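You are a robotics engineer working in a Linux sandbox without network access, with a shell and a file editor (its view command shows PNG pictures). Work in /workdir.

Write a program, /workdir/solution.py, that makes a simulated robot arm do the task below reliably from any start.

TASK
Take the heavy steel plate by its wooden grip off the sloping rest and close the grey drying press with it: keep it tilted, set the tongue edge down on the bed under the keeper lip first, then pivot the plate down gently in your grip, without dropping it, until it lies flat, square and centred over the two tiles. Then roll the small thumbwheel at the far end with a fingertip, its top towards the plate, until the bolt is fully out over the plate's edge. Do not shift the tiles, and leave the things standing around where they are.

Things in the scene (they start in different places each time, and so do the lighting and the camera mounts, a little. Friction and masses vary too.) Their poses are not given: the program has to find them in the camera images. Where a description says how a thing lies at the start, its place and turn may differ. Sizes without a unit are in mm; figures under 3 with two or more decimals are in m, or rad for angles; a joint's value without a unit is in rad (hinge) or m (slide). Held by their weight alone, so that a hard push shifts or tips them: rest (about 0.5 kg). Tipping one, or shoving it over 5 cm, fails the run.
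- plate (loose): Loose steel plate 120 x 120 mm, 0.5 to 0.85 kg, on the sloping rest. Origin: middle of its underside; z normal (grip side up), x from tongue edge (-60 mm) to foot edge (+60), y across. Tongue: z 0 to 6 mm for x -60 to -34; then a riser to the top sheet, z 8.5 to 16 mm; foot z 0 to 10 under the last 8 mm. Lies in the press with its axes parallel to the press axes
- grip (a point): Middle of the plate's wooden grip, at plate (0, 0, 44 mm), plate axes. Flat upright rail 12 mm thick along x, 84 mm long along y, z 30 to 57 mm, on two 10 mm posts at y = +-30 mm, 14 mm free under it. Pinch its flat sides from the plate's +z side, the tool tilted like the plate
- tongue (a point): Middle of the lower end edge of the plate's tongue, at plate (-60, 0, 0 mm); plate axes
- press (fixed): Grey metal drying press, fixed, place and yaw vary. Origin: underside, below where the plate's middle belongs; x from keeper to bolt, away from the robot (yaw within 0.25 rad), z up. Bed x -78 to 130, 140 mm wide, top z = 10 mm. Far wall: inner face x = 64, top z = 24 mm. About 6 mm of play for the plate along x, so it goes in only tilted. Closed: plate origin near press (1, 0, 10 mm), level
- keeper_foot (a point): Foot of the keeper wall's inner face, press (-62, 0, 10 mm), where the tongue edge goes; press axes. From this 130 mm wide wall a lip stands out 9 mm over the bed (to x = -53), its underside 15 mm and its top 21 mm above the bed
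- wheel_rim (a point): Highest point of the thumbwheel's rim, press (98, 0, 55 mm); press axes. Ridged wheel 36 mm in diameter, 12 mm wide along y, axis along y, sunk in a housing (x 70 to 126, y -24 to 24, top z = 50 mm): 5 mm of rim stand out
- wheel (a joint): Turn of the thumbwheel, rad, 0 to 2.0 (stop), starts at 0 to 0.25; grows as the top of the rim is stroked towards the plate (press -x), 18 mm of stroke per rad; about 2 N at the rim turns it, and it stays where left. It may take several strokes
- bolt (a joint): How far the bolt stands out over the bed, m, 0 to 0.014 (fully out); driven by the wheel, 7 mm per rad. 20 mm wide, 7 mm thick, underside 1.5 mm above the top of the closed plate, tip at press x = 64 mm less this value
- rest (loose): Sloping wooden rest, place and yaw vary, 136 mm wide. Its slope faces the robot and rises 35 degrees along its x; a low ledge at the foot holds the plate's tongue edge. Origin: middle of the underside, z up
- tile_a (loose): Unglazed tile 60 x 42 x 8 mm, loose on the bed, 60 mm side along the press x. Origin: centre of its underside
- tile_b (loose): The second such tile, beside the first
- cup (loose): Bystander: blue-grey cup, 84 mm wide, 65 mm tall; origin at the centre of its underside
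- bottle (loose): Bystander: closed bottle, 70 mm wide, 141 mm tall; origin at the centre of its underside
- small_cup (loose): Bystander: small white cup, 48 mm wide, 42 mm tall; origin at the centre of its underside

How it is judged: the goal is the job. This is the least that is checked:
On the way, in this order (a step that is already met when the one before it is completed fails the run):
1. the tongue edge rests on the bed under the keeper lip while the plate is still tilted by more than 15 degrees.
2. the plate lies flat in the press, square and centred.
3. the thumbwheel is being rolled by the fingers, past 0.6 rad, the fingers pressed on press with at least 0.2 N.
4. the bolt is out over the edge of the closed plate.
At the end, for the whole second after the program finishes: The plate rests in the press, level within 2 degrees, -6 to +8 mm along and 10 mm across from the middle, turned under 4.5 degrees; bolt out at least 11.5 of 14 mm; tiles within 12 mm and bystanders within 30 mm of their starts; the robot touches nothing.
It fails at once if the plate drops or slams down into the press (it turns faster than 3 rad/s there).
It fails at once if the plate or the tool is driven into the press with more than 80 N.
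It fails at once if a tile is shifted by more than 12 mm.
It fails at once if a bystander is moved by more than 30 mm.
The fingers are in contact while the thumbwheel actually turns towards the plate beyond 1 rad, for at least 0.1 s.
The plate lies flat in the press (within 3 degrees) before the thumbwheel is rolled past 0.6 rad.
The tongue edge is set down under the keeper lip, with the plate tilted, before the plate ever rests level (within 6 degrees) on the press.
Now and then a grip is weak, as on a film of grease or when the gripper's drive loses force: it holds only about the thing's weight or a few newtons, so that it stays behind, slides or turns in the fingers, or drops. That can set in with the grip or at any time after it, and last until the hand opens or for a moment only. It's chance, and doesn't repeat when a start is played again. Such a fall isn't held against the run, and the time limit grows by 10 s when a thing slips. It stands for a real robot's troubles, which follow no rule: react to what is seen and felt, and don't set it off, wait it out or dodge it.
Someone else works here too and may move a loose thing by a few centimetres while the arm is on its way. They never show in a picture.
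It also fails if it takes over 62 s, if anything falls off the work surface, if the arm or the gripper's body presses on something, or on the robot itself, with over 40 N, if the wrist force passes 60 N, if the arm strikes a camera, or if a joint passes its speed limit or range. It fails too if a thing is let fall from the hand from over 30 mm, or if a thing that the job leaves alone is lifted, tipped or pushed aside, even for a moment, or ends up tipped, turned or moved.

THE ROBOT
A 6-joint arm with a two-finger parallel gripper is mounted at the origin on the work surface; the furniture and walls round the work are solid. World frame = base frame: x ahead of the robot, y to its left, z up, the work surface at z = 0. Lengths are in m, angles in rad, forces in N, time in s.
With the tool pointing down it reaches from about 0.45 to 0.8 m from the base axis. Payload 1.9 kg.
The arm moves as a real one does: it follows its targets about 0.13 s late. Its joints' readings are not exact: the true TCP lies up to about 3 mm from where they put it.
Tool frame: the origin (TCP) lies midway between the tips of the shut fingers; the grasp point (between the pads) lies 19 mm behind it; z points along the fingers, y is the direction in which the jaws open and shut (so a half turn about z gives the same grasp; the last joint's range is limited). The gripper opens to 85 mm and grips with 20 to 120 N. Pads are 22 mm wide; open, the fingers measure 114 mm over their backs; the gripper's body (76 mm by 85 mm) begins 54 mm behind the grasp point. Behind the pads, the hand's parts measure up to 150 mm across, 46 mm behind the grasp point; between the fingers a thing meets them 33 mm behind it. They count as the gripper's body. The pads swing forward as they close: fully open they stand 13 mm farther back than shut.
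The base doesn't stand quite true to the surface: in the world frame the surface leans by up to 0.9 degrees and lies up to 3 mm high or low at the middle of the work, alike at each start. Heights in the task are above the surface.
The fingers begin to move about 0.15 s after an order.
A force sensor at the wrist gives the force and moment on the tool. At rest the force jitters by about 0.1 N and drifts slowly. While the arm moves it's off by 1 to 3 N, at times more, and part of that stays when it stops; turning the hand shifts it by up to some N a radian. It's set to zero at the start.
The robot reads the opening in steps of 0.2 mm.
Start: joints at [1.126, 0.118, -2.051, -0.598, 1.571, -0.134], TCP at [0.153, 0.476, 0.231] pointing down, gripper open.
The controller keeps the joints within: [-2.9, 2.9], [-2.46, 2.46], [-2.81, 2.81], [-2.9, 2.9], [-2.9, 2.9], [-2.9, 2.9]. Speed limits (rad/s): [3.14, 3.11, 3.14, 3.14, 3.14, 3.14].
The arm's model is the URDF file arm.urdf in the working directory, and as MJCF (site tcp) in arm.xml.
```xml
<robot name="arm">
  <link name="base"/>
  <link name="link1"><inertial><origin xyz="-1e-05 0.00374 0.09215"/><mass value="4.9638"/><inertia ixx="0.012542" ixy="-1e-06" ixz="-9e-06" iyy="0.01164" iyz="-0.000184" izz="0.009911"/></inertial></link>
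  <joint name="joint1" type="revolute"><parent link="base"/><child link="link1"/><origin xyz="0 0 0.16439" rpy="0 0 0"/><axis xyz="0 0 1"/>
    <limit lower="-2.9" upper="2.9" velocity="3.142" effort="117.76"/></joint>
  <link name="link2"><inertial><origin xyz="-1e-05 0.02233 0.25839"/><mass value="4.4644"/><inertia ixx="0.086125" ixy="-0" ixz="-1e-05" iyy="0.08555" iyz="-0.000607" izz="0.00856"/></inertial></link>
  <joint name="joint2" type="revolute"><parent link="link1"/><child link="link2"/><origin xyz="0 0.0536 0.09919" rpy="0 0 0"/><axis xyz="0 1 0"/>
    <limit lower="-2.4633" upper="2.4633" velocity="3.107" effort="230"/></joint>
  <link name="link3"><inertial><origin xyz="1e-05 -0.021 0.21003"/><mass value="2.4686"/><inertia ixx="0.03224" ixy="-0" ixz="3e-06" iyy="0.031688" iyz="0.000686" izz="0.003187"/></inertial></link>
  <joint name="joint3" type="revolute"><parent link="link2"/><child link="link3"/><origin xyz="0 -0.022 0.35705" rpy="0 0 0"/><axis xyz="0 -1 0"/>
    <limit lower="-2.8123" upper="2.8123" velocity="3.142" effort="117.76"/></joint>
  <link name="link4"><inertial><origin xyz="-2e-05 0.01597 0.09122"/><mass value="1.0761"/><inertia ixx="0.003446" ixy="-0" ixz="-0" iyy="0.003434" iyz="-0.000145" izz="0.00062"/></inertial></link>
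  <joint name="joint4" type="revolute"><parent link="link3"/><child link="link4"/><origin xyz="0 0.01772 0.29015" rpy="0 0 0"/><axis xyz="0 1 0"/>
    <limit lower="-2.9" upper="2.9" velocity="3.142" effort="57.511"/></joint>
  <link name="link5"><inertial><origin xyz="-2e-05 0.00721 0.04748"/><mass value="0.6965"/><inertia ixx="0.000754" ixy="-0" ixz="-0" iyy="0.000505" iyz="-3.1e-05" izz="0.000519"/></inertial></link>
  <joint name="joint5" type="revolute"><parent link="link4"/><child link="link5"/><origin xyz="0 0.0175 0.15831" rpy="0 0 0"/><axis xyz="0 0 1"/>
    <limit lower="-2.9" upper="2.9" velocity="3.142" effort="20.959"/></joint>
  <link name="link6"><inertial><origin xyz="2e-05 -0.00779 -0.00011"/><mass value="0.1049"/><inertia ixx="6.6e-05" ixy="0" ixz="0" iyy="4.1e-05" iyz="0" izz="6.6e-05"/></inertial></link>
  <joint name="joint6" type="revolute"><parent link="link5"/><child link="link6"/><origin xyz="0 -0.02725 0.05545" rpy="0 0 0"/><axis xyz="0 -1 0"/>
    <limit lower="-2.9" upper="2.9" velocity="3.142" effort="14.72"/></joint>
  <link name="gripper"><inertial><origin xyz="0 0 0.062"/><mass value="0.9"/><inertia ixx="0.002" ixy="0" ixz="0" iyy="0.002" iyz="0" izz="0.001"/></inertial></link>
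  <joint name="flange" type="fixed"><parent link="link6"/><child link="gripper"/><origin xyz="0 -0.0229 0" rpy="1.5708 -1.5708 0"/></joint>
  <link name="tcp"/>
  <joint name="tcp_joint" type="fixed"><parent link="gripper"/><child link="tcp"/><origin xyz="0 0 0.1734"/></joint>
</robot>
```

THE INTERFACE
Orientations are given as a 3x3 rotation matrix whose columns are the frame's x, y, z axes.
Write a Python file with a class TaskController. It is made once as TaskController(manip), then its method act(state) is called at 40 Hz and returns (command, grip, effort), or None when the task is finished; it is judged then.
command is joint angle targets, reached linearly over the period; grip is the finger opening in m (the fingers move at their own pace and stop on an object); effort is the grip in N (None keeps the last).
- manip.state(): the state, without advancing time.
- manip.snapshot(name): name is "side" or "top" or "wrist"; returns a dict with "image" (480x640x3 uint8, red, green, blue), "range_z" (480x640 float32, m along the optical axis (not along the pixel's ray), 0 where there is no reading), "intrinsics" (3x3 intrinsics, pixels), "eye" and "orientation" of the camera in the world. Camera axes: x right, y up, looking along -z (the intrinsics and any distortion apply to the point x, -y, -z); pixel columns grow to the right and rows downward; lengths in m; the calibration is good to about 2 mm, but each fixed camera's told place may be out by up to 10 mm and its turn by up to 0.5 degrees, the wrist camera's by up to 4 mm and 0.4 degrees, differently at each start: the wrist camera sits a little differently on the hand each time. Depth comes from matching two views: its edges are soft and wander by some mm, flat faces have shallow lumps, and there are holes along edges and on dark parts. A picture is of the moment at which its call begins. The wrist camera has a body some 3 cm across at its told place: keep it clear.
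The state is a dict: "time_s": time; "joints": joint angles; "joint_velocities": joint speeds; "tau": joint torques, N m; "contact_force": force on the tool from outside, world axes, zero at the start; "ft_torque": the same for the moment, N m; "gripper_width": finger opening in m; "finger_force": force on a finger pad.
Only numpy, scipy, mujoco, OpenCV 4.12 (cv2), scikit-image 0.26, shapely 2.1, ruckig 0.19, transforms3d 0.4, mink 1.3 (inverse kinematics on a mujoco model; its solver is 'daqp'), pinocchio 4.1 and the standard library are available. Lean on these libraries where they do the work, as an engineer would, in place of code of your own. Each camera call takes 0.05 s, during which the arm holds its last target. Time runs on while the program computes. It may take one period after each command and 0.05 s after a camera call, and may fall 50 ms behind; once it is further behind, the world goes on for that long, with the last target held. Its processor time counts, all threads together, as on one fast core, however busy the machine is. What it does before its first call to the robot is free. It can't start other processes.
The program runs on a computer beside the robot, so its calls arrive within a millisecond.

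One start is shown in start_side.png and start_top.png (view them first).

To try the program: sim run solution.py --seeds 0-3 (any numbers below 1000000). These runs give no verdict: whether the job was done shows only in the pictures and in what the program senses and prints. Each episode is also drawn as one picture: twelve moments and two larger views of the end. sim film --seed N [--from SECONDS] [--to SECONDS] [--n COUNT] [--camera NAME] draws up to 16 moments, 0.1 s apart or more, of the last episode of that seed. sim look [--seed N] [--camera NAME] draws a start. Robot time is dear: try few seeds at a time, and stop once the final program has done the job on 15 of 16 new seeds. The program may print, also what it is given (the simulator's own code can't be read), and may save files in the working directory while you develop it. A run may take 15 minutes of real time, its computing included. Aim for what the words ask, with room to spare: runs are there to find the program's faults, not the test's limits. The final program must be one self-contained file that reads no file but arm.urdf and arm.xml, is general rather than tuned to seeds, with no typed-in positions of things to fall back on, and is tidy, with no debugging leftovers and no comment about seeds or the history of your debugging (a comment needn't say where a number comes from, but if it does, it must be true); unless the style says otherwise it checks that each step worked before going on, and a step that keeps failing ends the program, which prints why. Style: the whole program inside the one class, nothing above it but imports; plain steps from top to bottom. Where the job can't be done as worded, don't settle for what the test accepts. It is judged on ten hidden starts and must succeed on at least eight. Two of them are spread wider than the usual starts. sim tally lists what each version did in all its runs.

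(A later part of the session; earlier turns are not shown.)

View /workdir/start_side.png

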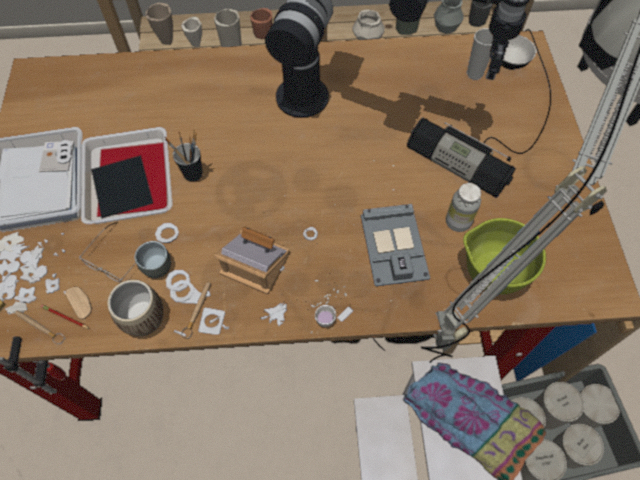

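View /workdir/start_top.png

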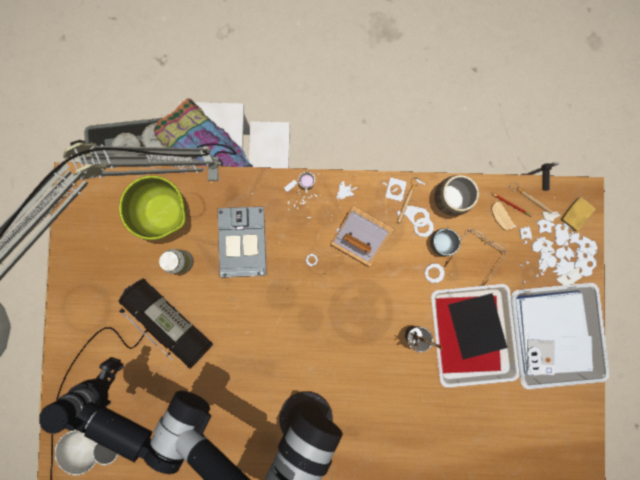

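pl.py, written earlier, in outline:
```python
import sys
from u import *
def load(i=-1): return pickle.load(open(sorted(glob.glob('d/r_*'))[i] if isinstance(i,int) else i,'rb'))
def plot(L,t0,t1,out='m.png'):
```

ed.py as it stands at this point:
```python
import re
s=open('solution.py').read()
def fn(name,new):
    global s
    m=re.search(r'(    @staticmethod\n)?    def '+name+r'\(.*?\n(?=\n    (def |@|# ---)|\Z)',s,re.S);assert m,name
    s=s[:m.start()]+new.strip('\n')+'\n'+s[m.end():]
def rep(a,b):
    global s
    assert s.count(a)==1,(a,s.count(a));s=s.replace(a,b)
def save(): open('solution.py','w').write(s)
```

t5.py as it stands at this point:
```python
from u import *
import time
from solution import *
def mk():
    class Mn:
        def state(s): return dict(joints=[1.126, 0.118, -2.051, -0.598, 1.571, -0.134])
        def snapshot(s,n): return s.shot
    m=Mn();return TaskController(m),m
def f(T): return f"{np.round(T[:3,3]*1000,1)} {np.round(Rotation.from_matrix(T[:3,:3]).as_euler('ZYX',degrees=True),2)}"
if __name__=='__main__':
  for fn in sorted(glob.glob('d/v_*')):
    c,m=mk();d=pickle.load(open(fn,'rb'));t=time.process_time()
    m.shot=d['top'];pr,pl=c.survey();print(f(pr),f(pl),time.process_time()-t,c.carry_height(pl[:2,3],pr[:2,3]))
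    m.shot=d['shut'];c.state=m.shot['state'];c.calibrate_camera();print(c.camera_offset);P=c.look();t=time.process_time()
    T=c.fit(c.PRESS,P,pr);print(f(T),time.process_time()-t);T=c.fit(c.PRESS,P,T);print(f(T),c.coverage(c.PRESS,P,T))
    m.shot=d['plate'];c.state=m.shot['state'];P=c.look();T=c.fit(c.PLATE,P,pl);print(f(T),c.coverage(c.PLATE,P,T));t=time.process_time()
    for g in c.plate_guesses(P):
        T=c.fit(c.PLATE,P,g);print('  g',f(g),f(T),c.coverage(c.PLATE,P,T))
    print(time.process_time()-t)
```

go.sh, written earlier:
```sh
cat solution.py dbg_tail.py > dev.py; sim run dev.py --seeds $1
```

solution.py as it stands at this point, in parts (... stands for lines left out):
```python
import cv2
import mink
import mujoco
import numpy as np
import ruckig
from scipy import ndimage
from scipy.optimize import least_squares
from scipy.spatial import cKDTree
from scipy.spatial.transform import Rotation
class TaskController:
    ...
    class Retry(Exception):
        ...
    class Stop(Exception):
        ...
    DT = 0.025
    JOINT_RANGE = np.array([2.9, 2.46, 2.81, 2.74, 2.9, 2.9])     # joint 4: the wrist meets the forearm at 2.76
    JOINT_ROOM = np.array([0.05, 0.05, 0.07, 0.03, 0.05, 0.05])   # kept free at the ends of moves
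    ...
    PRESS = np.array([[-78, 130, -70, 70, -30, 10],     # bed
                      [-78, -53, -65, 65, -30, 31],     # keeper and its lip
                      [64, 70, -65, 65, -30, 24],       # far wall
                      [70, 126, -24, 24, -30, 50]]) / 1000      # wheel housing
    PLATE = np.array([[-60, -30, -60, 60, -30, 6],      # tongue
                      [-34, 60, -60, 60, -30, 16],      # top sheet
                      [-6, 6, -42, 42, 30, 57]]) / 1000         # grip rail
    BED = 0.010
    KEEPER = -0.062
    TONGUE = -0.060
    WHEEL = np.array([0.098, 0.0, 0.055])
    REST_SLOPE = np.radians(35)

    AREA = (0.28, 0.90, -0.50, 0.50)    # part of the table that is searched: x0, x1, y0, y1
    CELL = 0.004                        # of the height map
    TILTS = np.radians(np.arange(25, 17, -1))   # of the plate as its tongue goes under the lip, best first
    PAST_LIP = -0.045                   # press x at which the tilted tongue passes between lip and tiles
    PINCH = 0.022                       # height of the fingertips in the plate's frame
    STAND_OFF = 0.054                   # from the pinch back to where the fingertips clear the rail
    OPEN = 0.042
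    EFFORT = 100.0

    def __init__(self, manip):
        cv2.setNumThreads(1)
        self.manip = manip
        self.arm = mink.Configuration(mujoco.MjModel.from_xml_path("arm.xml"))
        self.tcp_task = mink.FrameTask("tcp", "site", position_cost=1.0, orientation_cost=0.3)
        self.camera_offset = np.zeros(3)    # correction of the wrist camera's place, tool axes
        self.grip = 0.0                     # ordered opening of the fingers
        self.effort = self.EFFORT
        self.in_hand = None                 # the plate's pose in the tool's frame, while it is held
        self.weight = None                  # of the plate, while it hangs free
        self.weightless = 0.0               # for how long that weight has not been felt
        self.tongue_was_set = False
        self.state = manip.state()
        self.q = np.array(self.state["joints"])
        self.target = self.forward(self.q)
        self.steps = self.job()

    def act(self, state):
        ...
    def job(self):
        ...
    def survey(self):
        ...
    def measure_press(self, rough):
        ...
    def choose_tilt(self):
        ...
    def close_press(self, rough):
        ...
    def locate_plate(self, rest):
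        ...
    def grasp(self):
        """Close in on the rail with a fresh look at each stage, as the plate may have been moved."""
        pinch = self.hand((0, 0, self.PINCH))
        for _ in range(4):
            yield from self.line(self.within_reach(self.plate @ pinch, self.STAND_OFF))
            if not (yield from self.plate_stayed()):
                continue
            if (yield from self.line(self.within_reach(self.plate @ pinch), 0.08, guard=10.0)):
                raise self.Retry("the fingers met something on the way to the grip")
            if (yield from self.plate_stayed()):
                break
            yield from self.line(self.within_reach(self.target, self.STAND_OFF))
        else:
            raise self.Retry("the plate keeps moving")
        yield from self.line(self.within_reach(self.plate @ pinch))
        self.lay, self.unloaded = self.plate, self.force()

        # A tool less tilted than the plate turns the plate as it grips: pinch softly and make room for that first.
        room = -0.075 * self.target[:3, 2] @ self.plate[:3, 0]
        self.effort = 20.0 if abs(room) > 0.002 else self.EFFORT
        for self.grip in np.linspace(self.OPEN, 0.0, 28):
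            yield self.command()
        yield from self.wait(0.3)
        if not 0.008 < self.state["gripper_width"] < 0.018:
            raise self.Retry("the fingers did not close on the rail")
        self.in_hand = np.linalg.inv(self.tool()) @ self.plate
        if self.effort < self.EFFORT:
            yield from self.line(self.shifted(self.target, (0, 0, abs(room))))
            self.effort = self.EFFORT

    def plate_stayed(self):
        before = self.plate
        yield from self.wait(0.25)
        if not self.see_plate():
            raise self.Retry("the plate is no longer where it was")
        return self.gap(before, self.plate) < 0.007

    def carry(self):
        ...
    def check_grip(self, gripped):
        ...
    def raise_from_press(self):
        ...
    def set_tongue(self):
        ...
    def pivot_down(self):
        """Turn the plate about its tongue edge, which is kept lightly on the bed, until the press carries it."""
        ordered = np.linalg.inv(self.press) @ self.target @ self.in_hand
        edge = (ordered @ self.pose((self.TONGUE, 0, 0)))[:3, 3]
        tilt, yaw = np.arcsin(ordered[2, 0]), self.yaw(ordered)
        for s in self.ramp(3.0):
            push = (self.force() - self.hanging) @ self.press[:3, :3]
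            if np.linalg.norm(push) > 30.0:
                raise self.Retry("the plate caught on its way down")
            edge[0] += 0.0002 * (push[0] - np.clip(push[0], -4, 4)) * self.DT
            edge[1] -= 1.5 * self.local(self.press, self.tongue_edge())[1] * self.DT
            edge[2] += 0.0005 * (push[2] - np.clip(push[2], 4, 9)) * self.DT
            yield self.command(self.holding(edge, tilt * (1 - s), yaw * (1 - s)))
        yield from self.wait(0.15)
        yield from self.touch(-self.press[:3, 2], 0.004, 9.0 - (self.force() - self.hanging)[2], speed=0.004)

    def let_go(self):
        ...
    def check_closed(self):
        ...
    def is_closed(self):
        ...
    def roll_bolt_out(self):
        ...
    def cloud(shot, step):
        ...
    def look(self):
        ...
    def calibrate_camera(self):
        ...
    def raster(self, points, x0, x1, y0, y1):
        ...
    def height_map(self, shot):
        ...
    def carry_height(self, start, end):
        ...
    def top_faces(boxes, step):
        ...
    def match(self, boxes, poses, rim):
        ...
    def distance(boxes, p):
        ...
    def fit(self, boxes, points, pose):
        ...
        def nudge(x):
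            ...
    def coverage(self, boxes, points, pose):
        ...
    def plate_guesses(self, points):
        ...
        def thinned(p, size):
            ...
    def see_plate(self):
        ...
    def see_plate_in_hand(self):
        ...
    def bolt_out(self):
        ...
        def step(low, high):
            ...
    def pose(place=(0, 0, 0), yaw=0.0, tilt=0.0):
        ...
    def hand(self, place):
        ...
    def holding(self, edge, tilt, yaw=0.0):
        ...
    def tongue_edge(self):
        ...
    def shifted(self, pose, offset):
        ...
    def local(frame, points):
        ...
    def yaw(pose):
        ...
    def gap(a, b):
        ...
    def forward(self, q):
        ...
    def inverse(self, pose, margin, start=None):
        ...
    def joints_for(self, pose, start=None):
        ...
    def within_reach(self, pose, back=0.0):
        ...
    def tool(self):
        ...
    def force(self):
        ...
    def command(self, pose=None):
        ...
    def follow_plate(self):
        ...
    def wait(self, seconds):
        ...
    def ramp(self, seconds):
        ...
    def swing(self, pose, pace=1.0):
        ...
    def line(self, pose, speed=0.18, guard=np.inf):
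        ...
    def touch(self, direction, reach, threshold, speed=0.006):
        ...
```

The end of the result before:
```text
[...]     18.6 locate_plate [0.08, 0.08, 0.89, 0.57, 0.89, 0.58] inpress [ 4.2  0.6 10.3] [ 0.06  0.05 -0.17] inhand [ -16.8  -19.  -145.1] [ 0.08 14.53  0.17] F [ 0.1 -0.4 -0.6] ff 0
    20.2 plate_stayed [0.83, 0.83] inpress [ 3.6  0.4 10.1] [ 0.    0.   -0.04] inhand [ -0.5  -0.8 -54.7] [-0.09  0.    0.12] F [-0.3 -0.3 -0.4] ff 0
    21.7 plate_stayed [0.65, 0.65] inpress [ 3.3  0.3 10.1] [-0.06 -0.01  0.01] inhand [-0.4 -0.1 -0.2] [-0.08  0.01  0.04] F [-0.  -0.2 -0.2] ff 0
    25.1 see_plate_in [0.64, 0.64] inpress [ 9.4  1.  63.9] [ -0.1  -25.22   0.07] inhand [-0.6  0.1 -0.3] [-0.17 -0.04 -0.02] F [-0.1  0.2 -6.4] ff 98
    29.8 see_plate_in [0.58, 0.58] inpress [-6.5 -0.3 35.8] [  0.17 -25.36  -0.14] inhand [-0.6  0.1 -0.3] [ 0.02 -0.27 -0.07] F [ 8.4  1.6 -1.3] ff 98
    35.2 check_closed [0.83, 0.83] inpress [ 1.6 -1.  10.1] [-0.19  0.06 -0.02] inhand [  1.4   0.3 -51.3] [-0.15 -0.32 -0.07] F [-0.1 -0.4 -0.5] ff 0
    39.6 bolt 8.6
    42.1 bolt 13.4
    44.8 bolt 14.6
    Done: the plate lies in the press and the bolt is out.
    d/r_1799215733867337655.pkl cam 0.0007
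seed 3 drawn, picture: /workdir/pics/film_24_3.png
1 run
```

```bash
cd /workdir; sed -i 's/np.clip(push\[0\], -4, 4)/np.clip(push[0], -4, 10)/; s/0.0007 \* x/0.0005 * x/' solution.py; cat > summ.py <<'E'
from pl import *
for fn in sorted(glob.glob('d/r_*'))[-int(sys.argv[1]):]:
    L=load(fn);R=L['rows'];w=[r['time_s'] for r in R if r['grip']==0 and .007<r['gripper_width']<.016 and r['finger_force']<60 and any(k in ''.join(r['w']) for k in('carry','set_t','pivot'))]
    Q=np.array([r['joints'] for r in R]);print(fn,'weak',(round(w[0],1),round(w[-1],1),len(w)) if w else '', 'minq3,4',Q[:,2:4].min(0))
E
sh go.sh 100-107 > o.txt; grep -v -e plate_stayed -e locate_pl -e drawn o.txt | cut -c1-170; python summ.py 8
```

```text
seed 100: ran (35.08 s, 1.32 s of it while the program computed)
  peaks (forces smoothed over 0.04 s; joint_speed as a share of its limit): {'wrist_N': 21.45, 'joint_speed': 0.39}
  printed:
    9.8 see_plate_in [0.68, 0.68] inpress [-91.8 201.   69.3] [ 36.98 -34.64  -0.29] inhand [-0.7 -0.  -0.3] [0.01 0.18 0.01] F [-0.3  0.4 -5.2] ff 97
    11.2 see_plate_in [0.67, 0.67] inpress [-88.  204.1 142.7] [ 36.49 -24.87   0.24] inhand [-0.4 -0.  -0.3] [-0.22  0.23  0.05] F [-0.2  0.8 -5. ] ff 98
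    13.6 see_plate_in [0.67, 0.67] inpress [ 9.   0.2 63.1] [  0.22 -25.05  -0.09] inhand [-0.8 -0.  -0.4] [-0.    0.15  0.04] F [-0.1  0.5 -5.1] ff 97
    18.1 see_plate_in [0.61, 0.61] inpress [-4.9  0.1 36. ] [-1.500e-01 -2.539e+01  1.000e-02] inhand [-0.2  0.  -0.4] [-0.16 -0.09 -0.03] F [ 8.2 -1.4 -0.5] ff 98
    23.6 check_closed [0.83, 0.83] inpress [ 1.7  2.2 10.1] [0.32 0.04 0.02] inhand [  1.4   0.1 -51.3] [ 0.11 -0.15 -0.02] F [ 0.1  0.6 -0.1] ff 0
    27.8 bolt 8.5
    30.2 bolt 14.9
    32.9 bolt 14.6
    Done: the plate lies in the press and the bolt is out.
    d/r_1799215790416044992.pkl cam 0.0011
seed 101: ran (34.7 s, 1.12 s of it while the program computed)
  peaks (forces smoothed over 0.04 s; joint_speed as a share of its limit): {'wrist_N': 14.92, 'joint_speed': 0.57}
  printed:
    9.3 see_plate_in [0.66, 0.66] inpress [ 140.9 -412.3   70.6] [ -2.54 -34.8   -0.53] inhand [-0.7  0.1 -0.2] [0.03 0.12 0.11] F [-0.  -0.3 -6.6] ff 97
    10.5 see_plate_in [0.67, 0.67] inpress [ 145.1 -413.7  138. ] [ -2.69 -24.91  -0.03] inhand [-0.9  0.1 -0.2] [0.34 0.15 0.11] F [-0.1 -0.5 -6.6] ff 97
    13.7 see_plate_in [0.67, 0.67] inpress [ 9.2 -0.2 64. ] [ -0.19 -25.04   0.06] inhand [-0.8  0.1 -0.2] [0.18 0.12 0.08] F [-0.2 -0.2 -6.4] ff 97
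    18.2 see_plate_in [0.6, 0.6] inpress [-6.  -0.3 36.8] [  0.21 -25.46  -0.08] inhand [-0.5 -0.1 -0.2] [ 0.39 -0.18  0.08] F [ 9.3  2.6 -1.6] ff 98
    23.5 check_closed [0.83, 0.83] inpress [ 0.6 -0.7 10.6] [-0.33  0.01  0.04] inhand [  0.9   0.4 -51.8] [ 0.05 -0.28  0.14] F [-0.1 -0.5 -0.1] ff 0
    27.6 bolt 8.8
    30.1 bolt 14.0
    32.6 bolt 14.5
    Done: the plate lies in the press and the bolt is out.
    d/r_1799215790479041847.pkl cam 0.0006
seed 102: ran (33.34 s, 1.17 s of it while the program computed)
  peaks (forces smoothed over 0.04 s; joint_speed as a share of its limit): {'wrist_N': 18.99, 'joint_speed': 0.57}
  printed:
    9.3 see_plate_in [0.6, 0.6] inpress [  67.4 -298.9   71.3] [-12.78 -34.72  -0.3 ] inhand [-0.5 -0.  -0. ] [-0.09  0.21 -0.  ] F [ 0.3  0.2 -7.6] ff 101
    10.7 see_plate_in [0.6, 0.6] inpress [  71.7 -299.6  143.9] [-12.67 -24.89   0.06] inhand [-0.9  0.1 -0. ] [0.17 0.24 0.05] F [-0.1  0.  -7.6] ff 101
    13.5 see_plate_in [0.6, 0.6] inpress [ 9.6 -0.5 64.2] [-2.500e-01 -2.505e+01  1.000e-02] inhand [-0.5  0.  -0. ] [-0.02  0.22 -0.01] F [ 0.1  0.1 -7.6] ff 101
    17.5 see_plate_in [0.54, 0.54] inpress [-3.3 -0.1 37. ] [ 2.000e-02 -2.547e+01 -1.200e-01] inhand [-0.5 -0.1 -0. ] [ 0.05 -0.07 -0.16] F [10.4  0.9 -3.8] ff 100
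    22.8 check_closed [0.81, 0.81] inpress [ 3.3 -1.7 10.4] [ 0.03 -0.01 -0.03] inhand [  1.3  -0.3 -51.5] [ 0.08 -0.2  -0.2 ] F [-0.3  0.3 -0.4] ff 0
    26.3 bolt 6.7
    28.6 bolt 13.3
    31.2 bolt 14.8
    Done: the plate lies in the press and the bolt is out.
    d/r_1799215790487204853.pkl cam 0.0014
seed 103: ran (35.63 s, 1.27 s of it while the program computed)
  peaks (forces smoothed over 0.04 s; joint_speed as a share of its limit): {'wrist_N': 22.33, 'joint_speed': 0.57}
  printed:
    9.6 see_plate_in [0.66, 0.66] inpress [ -74.5 -345.2   59.6] [  2.8  -34.43  -0.49] inhand [-2.4 -0.5 -0.2] [ 0.49  0.2  -0.14] F [-1.8  0.2 -5. ] ff 99
    11.1 see_plate_in [0.66, 0.66] inpress [ -66.5 -345.8  140.8] [  1.18 -24.93   0.59] inhand [-0.6 -0.1 -0.3] [-0.32  0.2   0.02] F [-0.4 -0.1 -7.5] ff 99
    14.4 see_plate_in [0.66, 0.66] inpress [ 9.2 -0.2 63.2] [  0.24 -24.93  -0.1 ] inhand [-0.7 -0.2 -0.3] [-0.09  0.23  0.03] F [-0.5 -0.  -7.2] ff 99
    18.9 see_plate_in [0.59, 0.59] inpress [-5.2 -0.3 36.2] [-1.00e-02 -2.55e+01 -7.00e-02] inhand [-0.4 -0.3 -0.3] [-0.07 -0.09 -0.03] F [ 9.   3.2 -2.5] ff 99
    24.3 check_closed [0.83, 0.83] inpress [ 1.5 -1.3 10.2] [-0.07  0.03  0.03] inhand [  1.4  -0.1 -51.2] [-0.12 -0.18  0.02] F [-0.6  0.  -0.4] ff 0
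    28.4 bolt 7.5
    30.8 bolt 12.9
    33.5 bolt 14.2
    Done: the plate lies in the press and the bolt is out.
    d/r_1799215790240837596.pkl cam -0.0009
seed 104: ran (38.22 s, 1.27 s of it while the program computed)
  peaks (forces smoothed over 0.04 s; joint_speed as a share of its limit): {'wrist_N': 15.23, 'joint_speed': 0.4}
  printed:
    9.8 see_plate_in [0.67, 0.67] inpress [-122.4  269.2   70.2] [ 21.99 -34.72  -0.18] inhand [-0.4  0.1 -0.1] [-0.1   0.2   0.07] F [-0.1 -0.  -7.5] ff 97
    11.3 see_plate_in [0.67, 0.67] inpress [-118.2  270.   142.8] [ 21.85 -24.87   0.11] inhand [-0.7  0.  -0.1] [-0.02  0.23  0.07] F [-0.  -0.1 -7.4] ff 97
    14.0 see_plate_in [0.67, 0.67] inpress [ 9.3  0.3 63.3] [ -0.04 -25.03   0.04] inhand [-0.8  0.2 -0.1] [-0.06  0.18  0.08] F [-0.2  0.3 -7.3] ff 97
    18.6 see_plate_in [0.6, 0.6] inpress [-5.7 -0.3 35.9] [  0.1  -25.29  -0.16] inhand [-0.6  0.  -0.1] [ 0.02  0.04 -0.03] F [ 6.6 -1.7 -1.8] ff 98
    24.1 check_closed [0.83, 0.83] inpress [ 0.8  2.  10.2] [ 0.18 -0.01  0.05] inhand [  1.1  -0.2 -51.2] [ 0.15 -0.05  0.01] F [-0.3 -0.2 -0. ] ff 0
    28.3 bolt 8.0
    30.7 bolt 13.3
    33.4 bolt 15.1
    36.0 bolt 14.4
    Done: the plate lies in the press and the bolt is out.
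    d/r_1799215822881733063.pkl cam 0.0019
seed 105: ran (35.41 s, 1.21 s of it while the program computed)
  peaks (forces smoothed over 0.04 s; joint_speed as a share of its limit): {'wrist_N': 16.11, 'joint_speed': 0.39}
  printed:
    10.1 see_plate_in [0.64, 0.64] inpress [  2.8 196.3  73.9] [ -0.56 -32.66  -0.67] inhand [ 0.1  0.2 -0. ] [ 0.41 -0.87 -0.04] F [-0.2 -0.4 -7.4] ff 97
    11.6 see_plate_in [0.64, 0.64] inpress [  8.5 195.6 143. ] [ -1.11 -24.83  -0.11] inhand [ 0.1  0.2 -0. ] [ 0.5  -0.82 -0.02] F [-0.1 -0.5 -7. ] ff 97
    14.3 see_plate_in [0.64, 0.64] inpress [ 9.8  0.2 64.1] [ -0.39 -25.08   0.2 ] inhand [ 0.2  0.2 -0. ] [ 0.12 -0.87  0.02] F [-0.2 -0.4 -7.1] ff 97
    18.6 see_plate_in [0.57, 0.57] inpress [-6.  -0.3 36. ] [  0.34 -25.25  -0.36] inhand [0.2 0.  0. ] [ 0.42 -0.99 -0.19] F [ 6.5 -1.6 -2.6] ff 98
    24.1 check_closed [0.82, 0.82] inpress [ 0.7  0.5 10. ] [-0.07  0.02 -0.03] inhand [  1.8  -0.3 -51.6] [ 0.36 -1.08 -0.24] F [-0.2 -0.6 -0.4] ff 0
    28.3 bolt 7.8
    30.9 bolt 13.4
    33.3 bolt 14.5
    Done: the plate lies in the press and the bolt is out.
    d/r_1799215825284636422.pkl cam -0.0026
seed 106: ran (38.0 s, 1.23 s of it while the program computed)
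  peaks (forces smoothed over 0.04 s; joint_speed as a share of its limit): {'wrist_N': 16.13, 'joint_speed': 0.57}
  printed:
    9.4 see_plate_in [0.64, 0.64] inpress [  51.6 -305.5   69.2] [-3.860e+00 -3.481e+01  3.000e-02] inhand [-0.5 -0.  -0.2] [-0.25 -0.02 -0.07] F [ 0.  -0.4 -7.5] ff 97
    10.7 see_plate_in [0.64, 0.64] inpress [  56.1 -305.8  142.7] [ -3.42 -24.9   -0.07] inhand [-0.5  0.  -0.2] [-0.02 -0.02 -0.1 ] F [ 0.3 -0.7 -7.6] ff 98
    13.7 see_plate_in [0.64, 0.64] inpress [ 9.1 -0.3 63.8] [-1.000e-02 -2.502e+01  4.000e-02] inhand [-0.6  0.  -0.2] [-0.01 -0.03 -0.06] F [-0.3 -0.5 -7.3] ff 98
    18.4 see_plate_in [0.57, 0.57] inpress [-6.5 -0.3 36.4] [  0.07 -25.52  -0.04] inhand [-0.5 -0.  -0.2] [ 0.09 -0.36 -0.05] F [10.   0.  -2.3] ff 98
    23.7 check_closed [0.83, 0.83] inpress [ 0.6 -1.3 10.3] [-0.03  0.04  0.04] inhand [  1.6   0.1 -51.3] [ 0.08 -0.42 -0.01] F [-0.3 -0.7  0.4] ff 0
    28.0 bolt 8.4
    30.5 bolt 13.4
    33.1 bolt 15.1
    35.9 bolt 15.1
    Done: the plate lies in the press and the bolt is out.
    d/r_1799215825428110944.pkl cam 0.0003
seed 107: ran (37.37 s, 1.29 s of it while the program computed)
  peaks (forces smoothed over 0.04 s; joint_speed as a share of its limit): {'wrist_N': 14.16, 'joint_speed': 0.39}
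  printed:
    9.8 see_plate_in [0.64, 0.64] inpress [-55.9 206.   77.2] [  7.27 -30.67  -0.35] inhand [0.1 0.1 0.1] [ 0.64 -0.83  0.3 ] F [ 0.   0.6 -6.6] ff 102
    11.3 see_plate_in [0.63, 0.63] inpress [-49.  207.8 144.7] [  6.27 -24.89   0.17] inhand [-0.   0.2  0.1] [ 0.47 -0.8   0.29] F [ 0.1  0.4 -6.8] ff 102
    13.8 see_plate_in [0.64, 0.64] inpress [ 9.4  0.1 63.3] [-2.000e-02 -2.499e+01  6.000e-02] inhand [0.1 0.  0.1] [ 0.45 -0.82  0.31] F [ 0.3  0.4 -6.1] ff 101
    18.3 see_plate_in [0.57, 0.57] inpress [-5.5  0.2 36.3] [-2.100e-01 -2.542e+01 -2.000e-02] inhand [0.3 0.  0.1] [ 0.2  -1.05  0.18] F [ 7.9  1.2 -1.6] ff 102
    23.7 check_closed [0.82, 0.82] inpress [ 1.   0.3 10.1] [0.14 0.02 0.13] inhand [  2.2  -0.4 -51. ] [ 0.38 -1.13  0.26] F [ 0.2  0.4 -0. ] ff 0
    27.7 bolt 7.1
    30.0 bolt 12.1
    32.8 bolt 14.8
    35.3 bolt 14.2
    Done: the plate lies in the press and the bolt is out.
    d/r_1799215831150651207.pkl cam -0.0002
8 run
d/r_1799215790240837596.pkl weak  minq3,4 [-2.7068 -2.5757]
d/r_1799215790416044992.pkl weak  minq3,4 [-2.5252 -2.4281]
d/r_1799215790479041847.pkl weak  minq3,4 [-2.4446 -2.3075]
d/r_1799215790487204853.pkl weak  minq3,4 [-2.5646 -2.5071]
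d/r_1799215822881733063.pkl weak  minq3,4 [-2.5588 -2.5945]
d/r_1799215825284636422.pkl weak (9.4, 9.4, 1) minq3,4 [-2.7063 -2.7093]
d/r_1799215825428110944.pkl weak  minq3,4 [-2.3819 -2.3258]
d/r_1799215831150651207.pkl weak (9.1, 9.1, 1) minq3,4 [-2.7395 -2.6901]
```

```bash
cd /workdir; grep -A8 "seed 103: ran" o.txt | cut -c1-170; python pl.py d/r_1799215790240837596.pkl 7 12;  python pl.py d/r_1799215831150651207.pkl 7 25 m2.png
```

View /workdir/m.png

View /workdir/m2.png

```text
seed 103: ran (35.63 s, 1.27 s of it while the program computed)
  peaks (forces smoothed over 0.04 s; joint_speed as a share of its limit): {'wrist_N': 22.33, 'joint_speed': 0.57}
  printed:
    4.3 locate_plate [0.76, 0.76] inpress [ -72.  -346.1   59.4] [  2.08 -34.87  -0.22] inhand [-17.  -35.5 -98.6] [  3.33 -20.03   1.14] F [-0.3  0.  -0.1] ff 0
    6.3 plate_stayed [0.86, 0.86] inpress [ -72.4 -345.8   59.7] [  2.2  -34.89  -0.43] inhand [ -0.9   0.5 -54.1] [ 0.04  0.05 -0.07] F [-0.3 -0.  -0.1] ff 0
    7.8 plate_stayed [0.69, 0.69] inpress [ -72.5 -345.8   59.6] [  2.36 -34.89  -0.43] inhand [-0.2 -0.1 -0.1] [0.13 0.01 0.09] F [-0.1 -0.  -0.2] ff 0
    9.6 see_plate_in [0.66, 0.66] inpress [ -74.5 -345.2   59.6] [  2.8  -34.43  -0.49] inhand [-2.4 -0.5 -0.2] [ 0.49  0.2  -0.14] F [-1.8  0.2 -5. ] ff 99
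    11.1 see_plate_in [0.66, 0.66] inpress [ -66.5 -345.8  140.8] [  1.18 -24.93   0.59] inhand [-0.6 -0.1 -0.3] [-0.32  0.2   0.02] F [-0.4 -0.1 -7.5] ff 99
    14.4 see_plate_in [0.66, 0.66] inpress [ 9.2 -0.2 63.2] [  0.24 -24.93  -0.1 ] inhand [-0.7 -0.2 -0.3] [-0.09  0.23  0.03] F [-0.5 -0.  -7.2] ff 99
```

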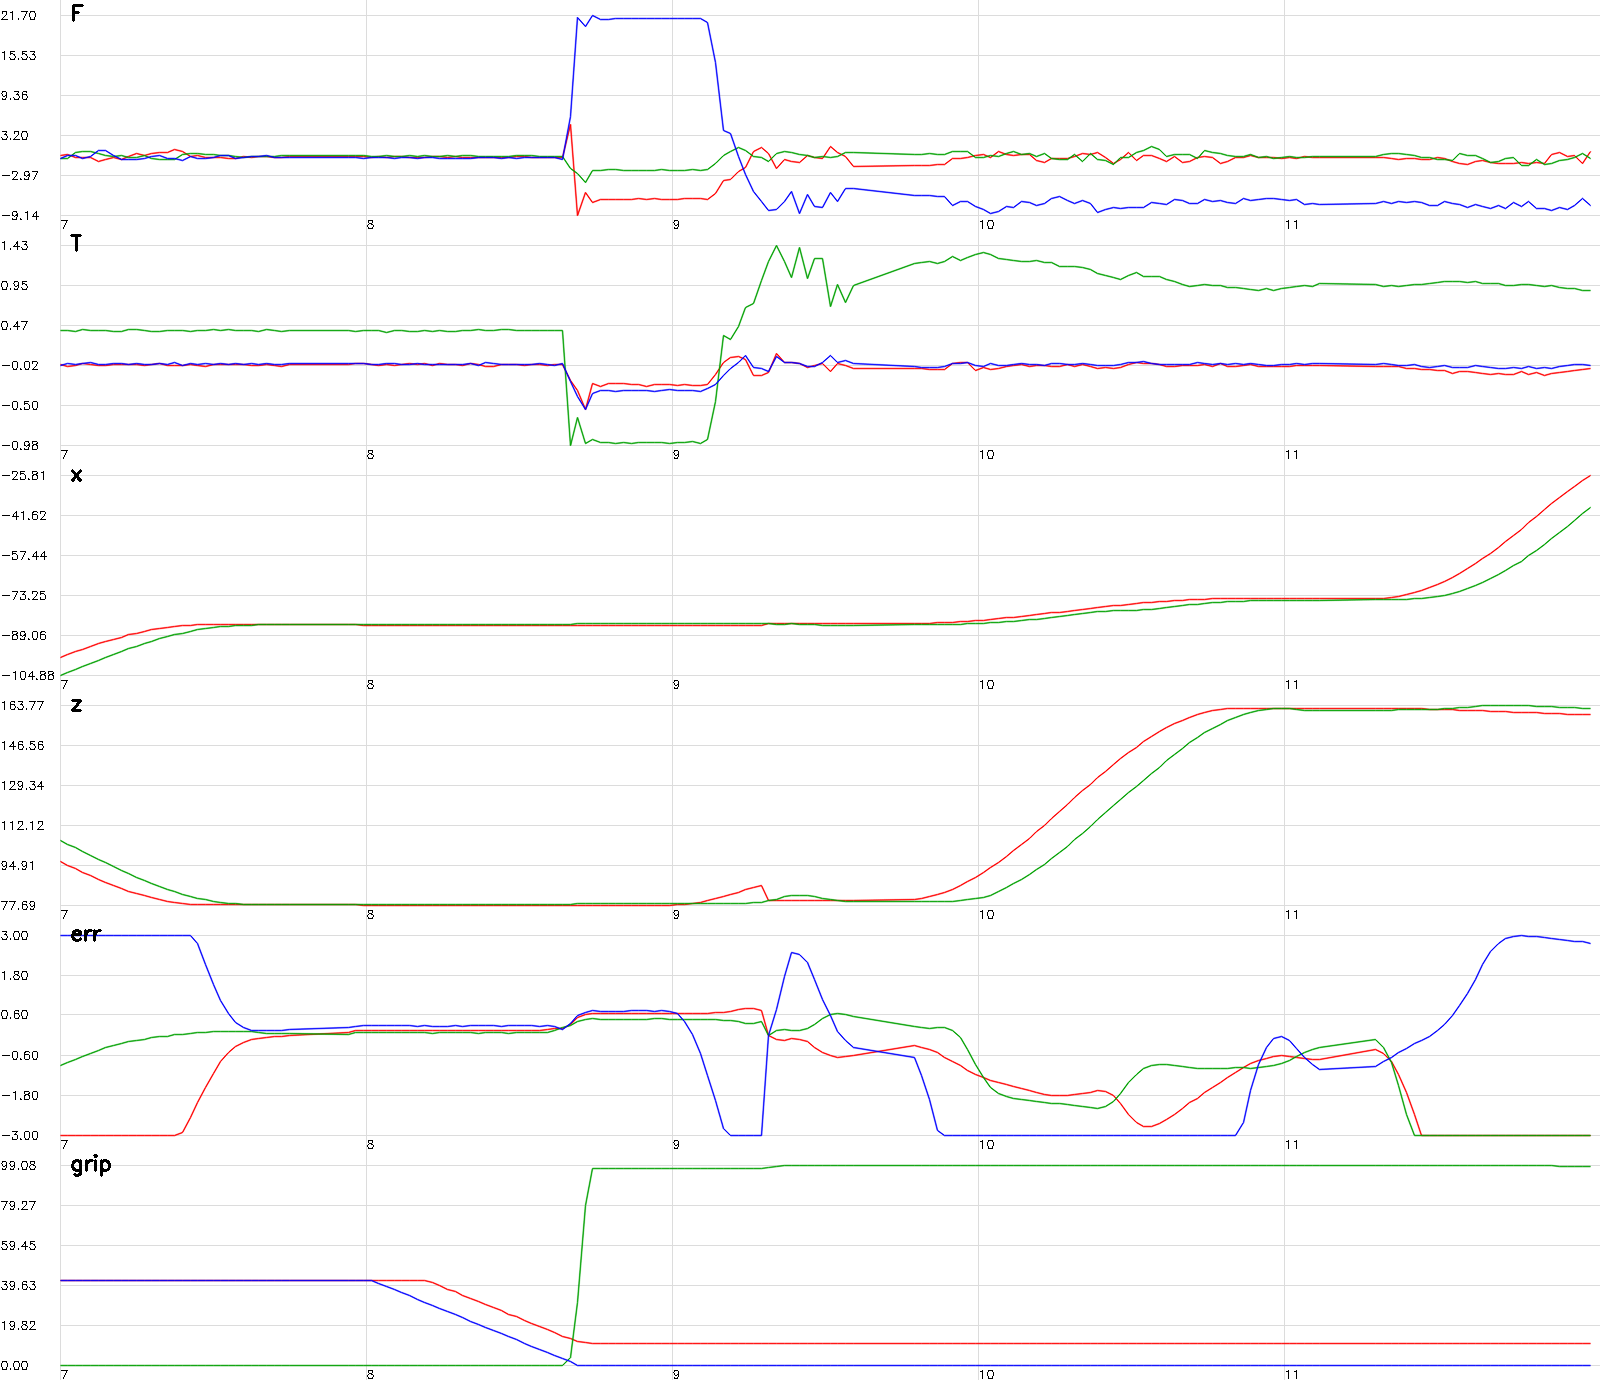

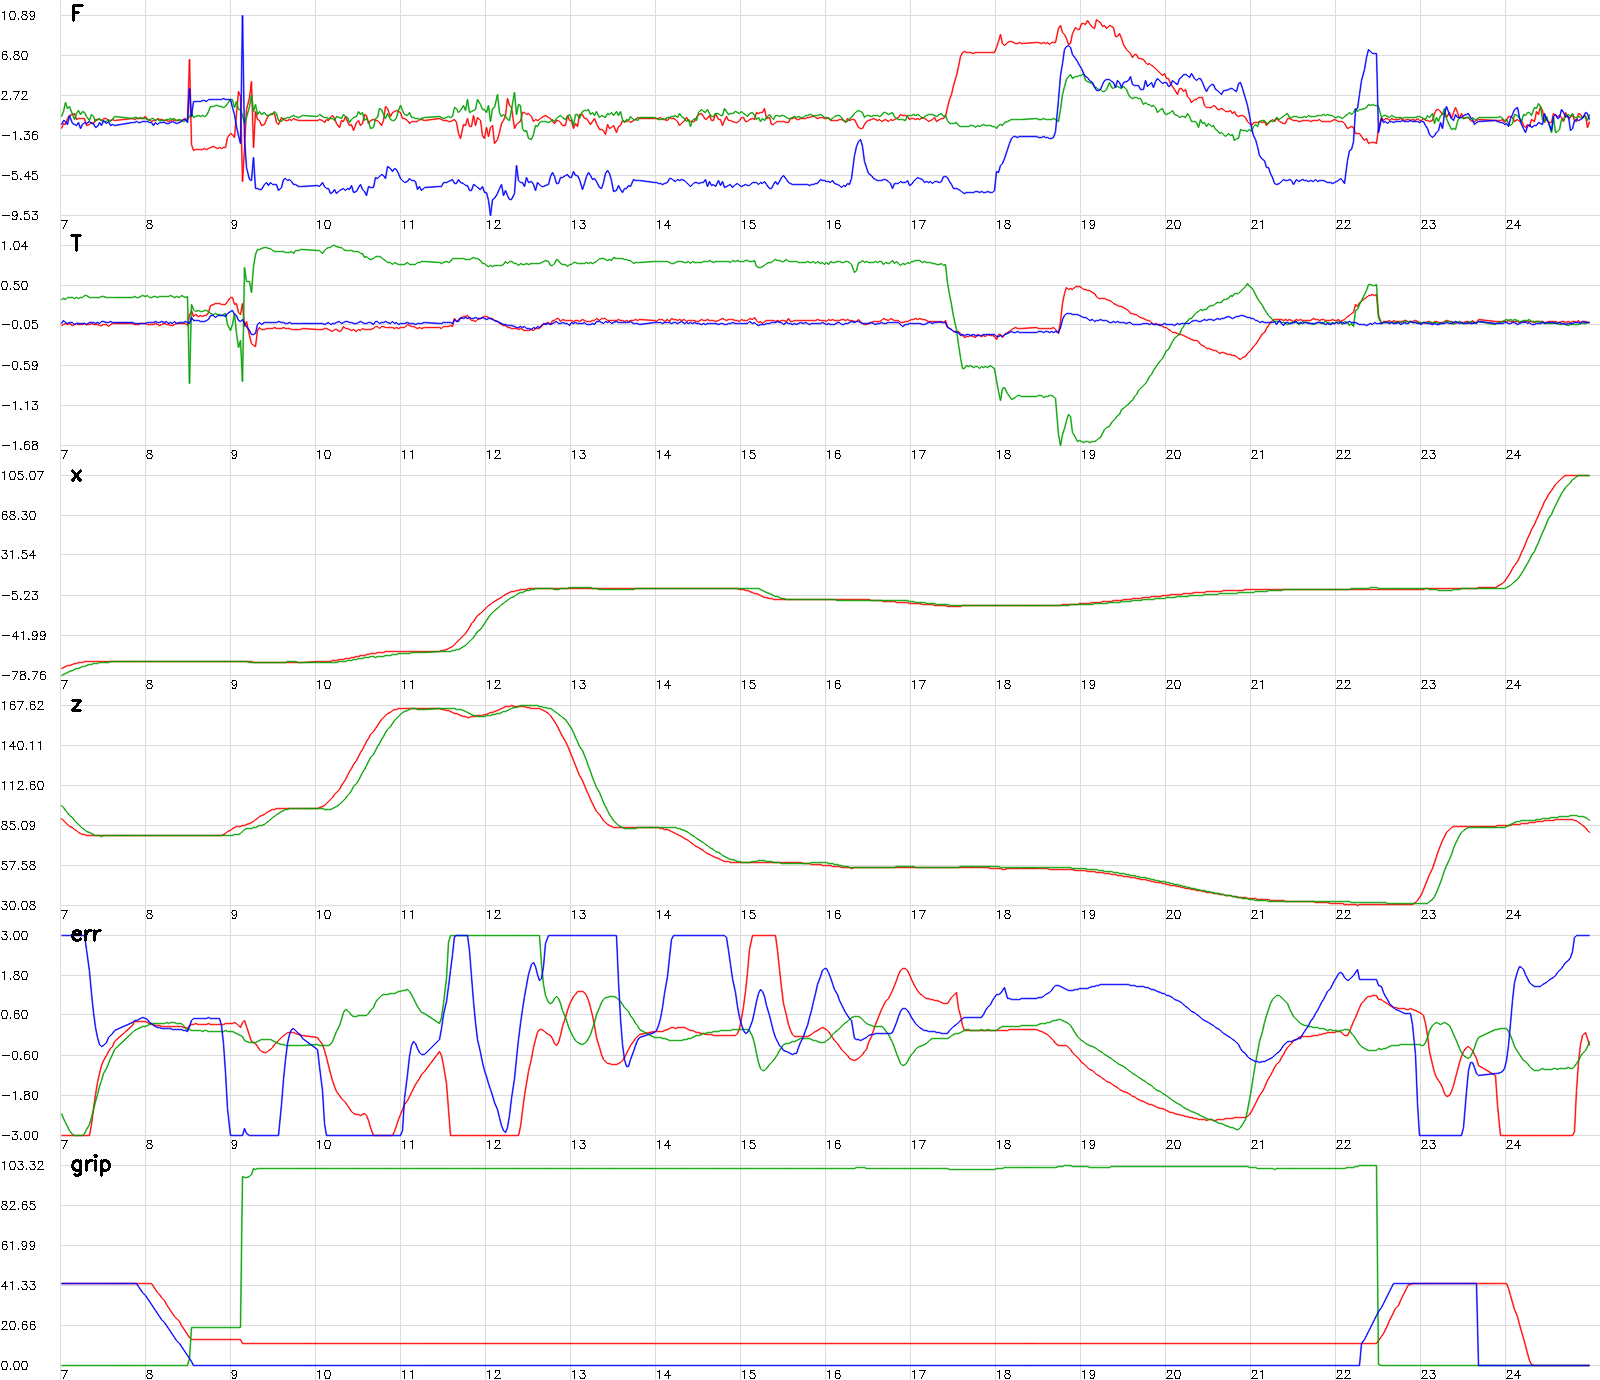

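```bash
cd /workdir; cat > e7.py <<'E'
import ed
from ed import *
i=ed.s.index("        # A tool less tilted");j=ed.s.index("    def plate_stayed")
ed.s=ed.s[:i]+'''        # Pinch softly and rise a little first, so the plate can settle between the pads without pressing
        # on the rest. It needs more room for that if the tool is less tilted than it is.
        room = 0.0015 + 0.075 * abs(self.target[:3, 2] @ self.plate[:3, 0])
        self.effort = self.SOFT
        for self.grip in np.linspace(self.OPEN, 0.0, 28):
            yield self.command()
        yield from self.wait(0.2)
        if not 0.008 < self.state["gripper_width"] < 0.020:
            raise self.Retry("the fingers did not close on the rail")
        self.in_hand = np.linalg.inv(self.tool()) @ self.plate
        yield from self.line(self.shifted(self.target, (0, 0, room)))
        self.effort = self.FIRM
        yield from self.wait(0.2)

'''+ed.s[j:]
rep("    EFFORT = 100.0\n","    SOFT, FIRM = 20.0, 100.0            # grip forces\n")
rep("    OPEN = 0.042\n","    OPEN = 0.042                        # finger opening round the rail\n")
ed.s=ed.s.replace("self.EFFORT","self.FIRM")
rep("np.clip(push[2], 4, 9)","np.clip(push[2], 5, 12)")
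rep("-self.press[:3, 2], 0.004, 9.0","-self.press[:3, 2], 0.007, 9.0")
save()
E
python e7.py; cat > t11.py <<'E'
from t5 import *
from pl import load
def marg(c,boxes,poses,rim):
    T=c.match(boxes,poses,rim);return T
import solution
orig=cv2.matchTemplate
for fn in sorted(glob.glob('d/r_*'))[-16:]:
    L=load(fn);c,m=mk();m.shot=L['shots'][0];E={}
    def mt(h,t,k,mask): 
        e=orig(h,t,k,mask=mask);E.setdefault(t.shape,[]).append(e/mask.sum());return e
    cv2.matchTemplate=mt;c.survey();o=[]
    for k,v in E.items():
        e=np.sqrt(np.min(v,0));i,j=np.unravel_index(e.argmin(),e.shape);b=e.min();e[max(i-15,0):i+15,max(j-15,0):j+15]=9
        o.append((round(float(b)*1000,1),round(float(e.min())*1000,1),np.array(np.unravel_index(e.argmin(),e.shape))*.004+k[0]*.002+c.AREA[::2]))
    print(o)
E
python t11.py
```

```text
[(6.7, 10.9, array([0.444, 0.18 ])), (10.5, 46.3, array([ 0.484, -0.156]))]
[(5.4, 10.6, array([0.492, 0.192])), (14.2, 48.5, array([ 0.448, -0.06 ]))]
[(5.0, 12.4, array([ 0.588, -0.004])), (12.3, 45.8, array([ 0.552, -0.248]))]
[(6.7, 10.9, array([0.444, 0.18 ])), (10.5, 46.3, array([ 0.484, -0.156]))]
[(5.5, 10.4, array([ 0.46, -0.08])), (12.3, 46.0, array([0.46 , 0.268]))]
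[(5.3, 11.5, array([ 0.56 , -0.244])), (12.1, 37.6, array([0.6  , 0.336]))]
[(5.3, 11.5, array([ 0.56 , -0.244])), (12.1, 37.6, array([0.6  , 0.336]))]
[(5.7, 11.5, array([0.532, 0.272])), (11.7, 47.3, array([ 0.564, -0.092]))]
[(5.0, 12.9, array([0.62 , 0.076])), (11.2, 47.4, array([ 0.68, -0.4 ]))]
[(5.6, 10.7, array([ 0.584, -0.22 ])), (11.7, 50.3, array([0.532, 0.128]))]
[(5.8, 13.3, array([ 0.444, -0.3  ])), (11.4, 47.5, array([ 0.672, -0.204]))]
[(5.5, 11.9, array([0.492, 0.184])), (13.2, 47.4, array([ 0.58, -0.24]))]
[(5.3, 10.7, array([ 0.588, -0.216])), (11.2, 44.6, array([0.512, 0.196]))]
[(5.8, 12.5, array([ 0.496, -0.156])), (11.7, 47.3, array([0.492, 0.164]))]
[(5.2, 10.9, array([0.548, 0.052])), (11.3, 48.6, array([ 0.568, -0.132]))]
[(5.4, 13.4, array([ 0.464, -0.336])), (12.2, 48.4, array([0.468, 0.1  ]))]
```

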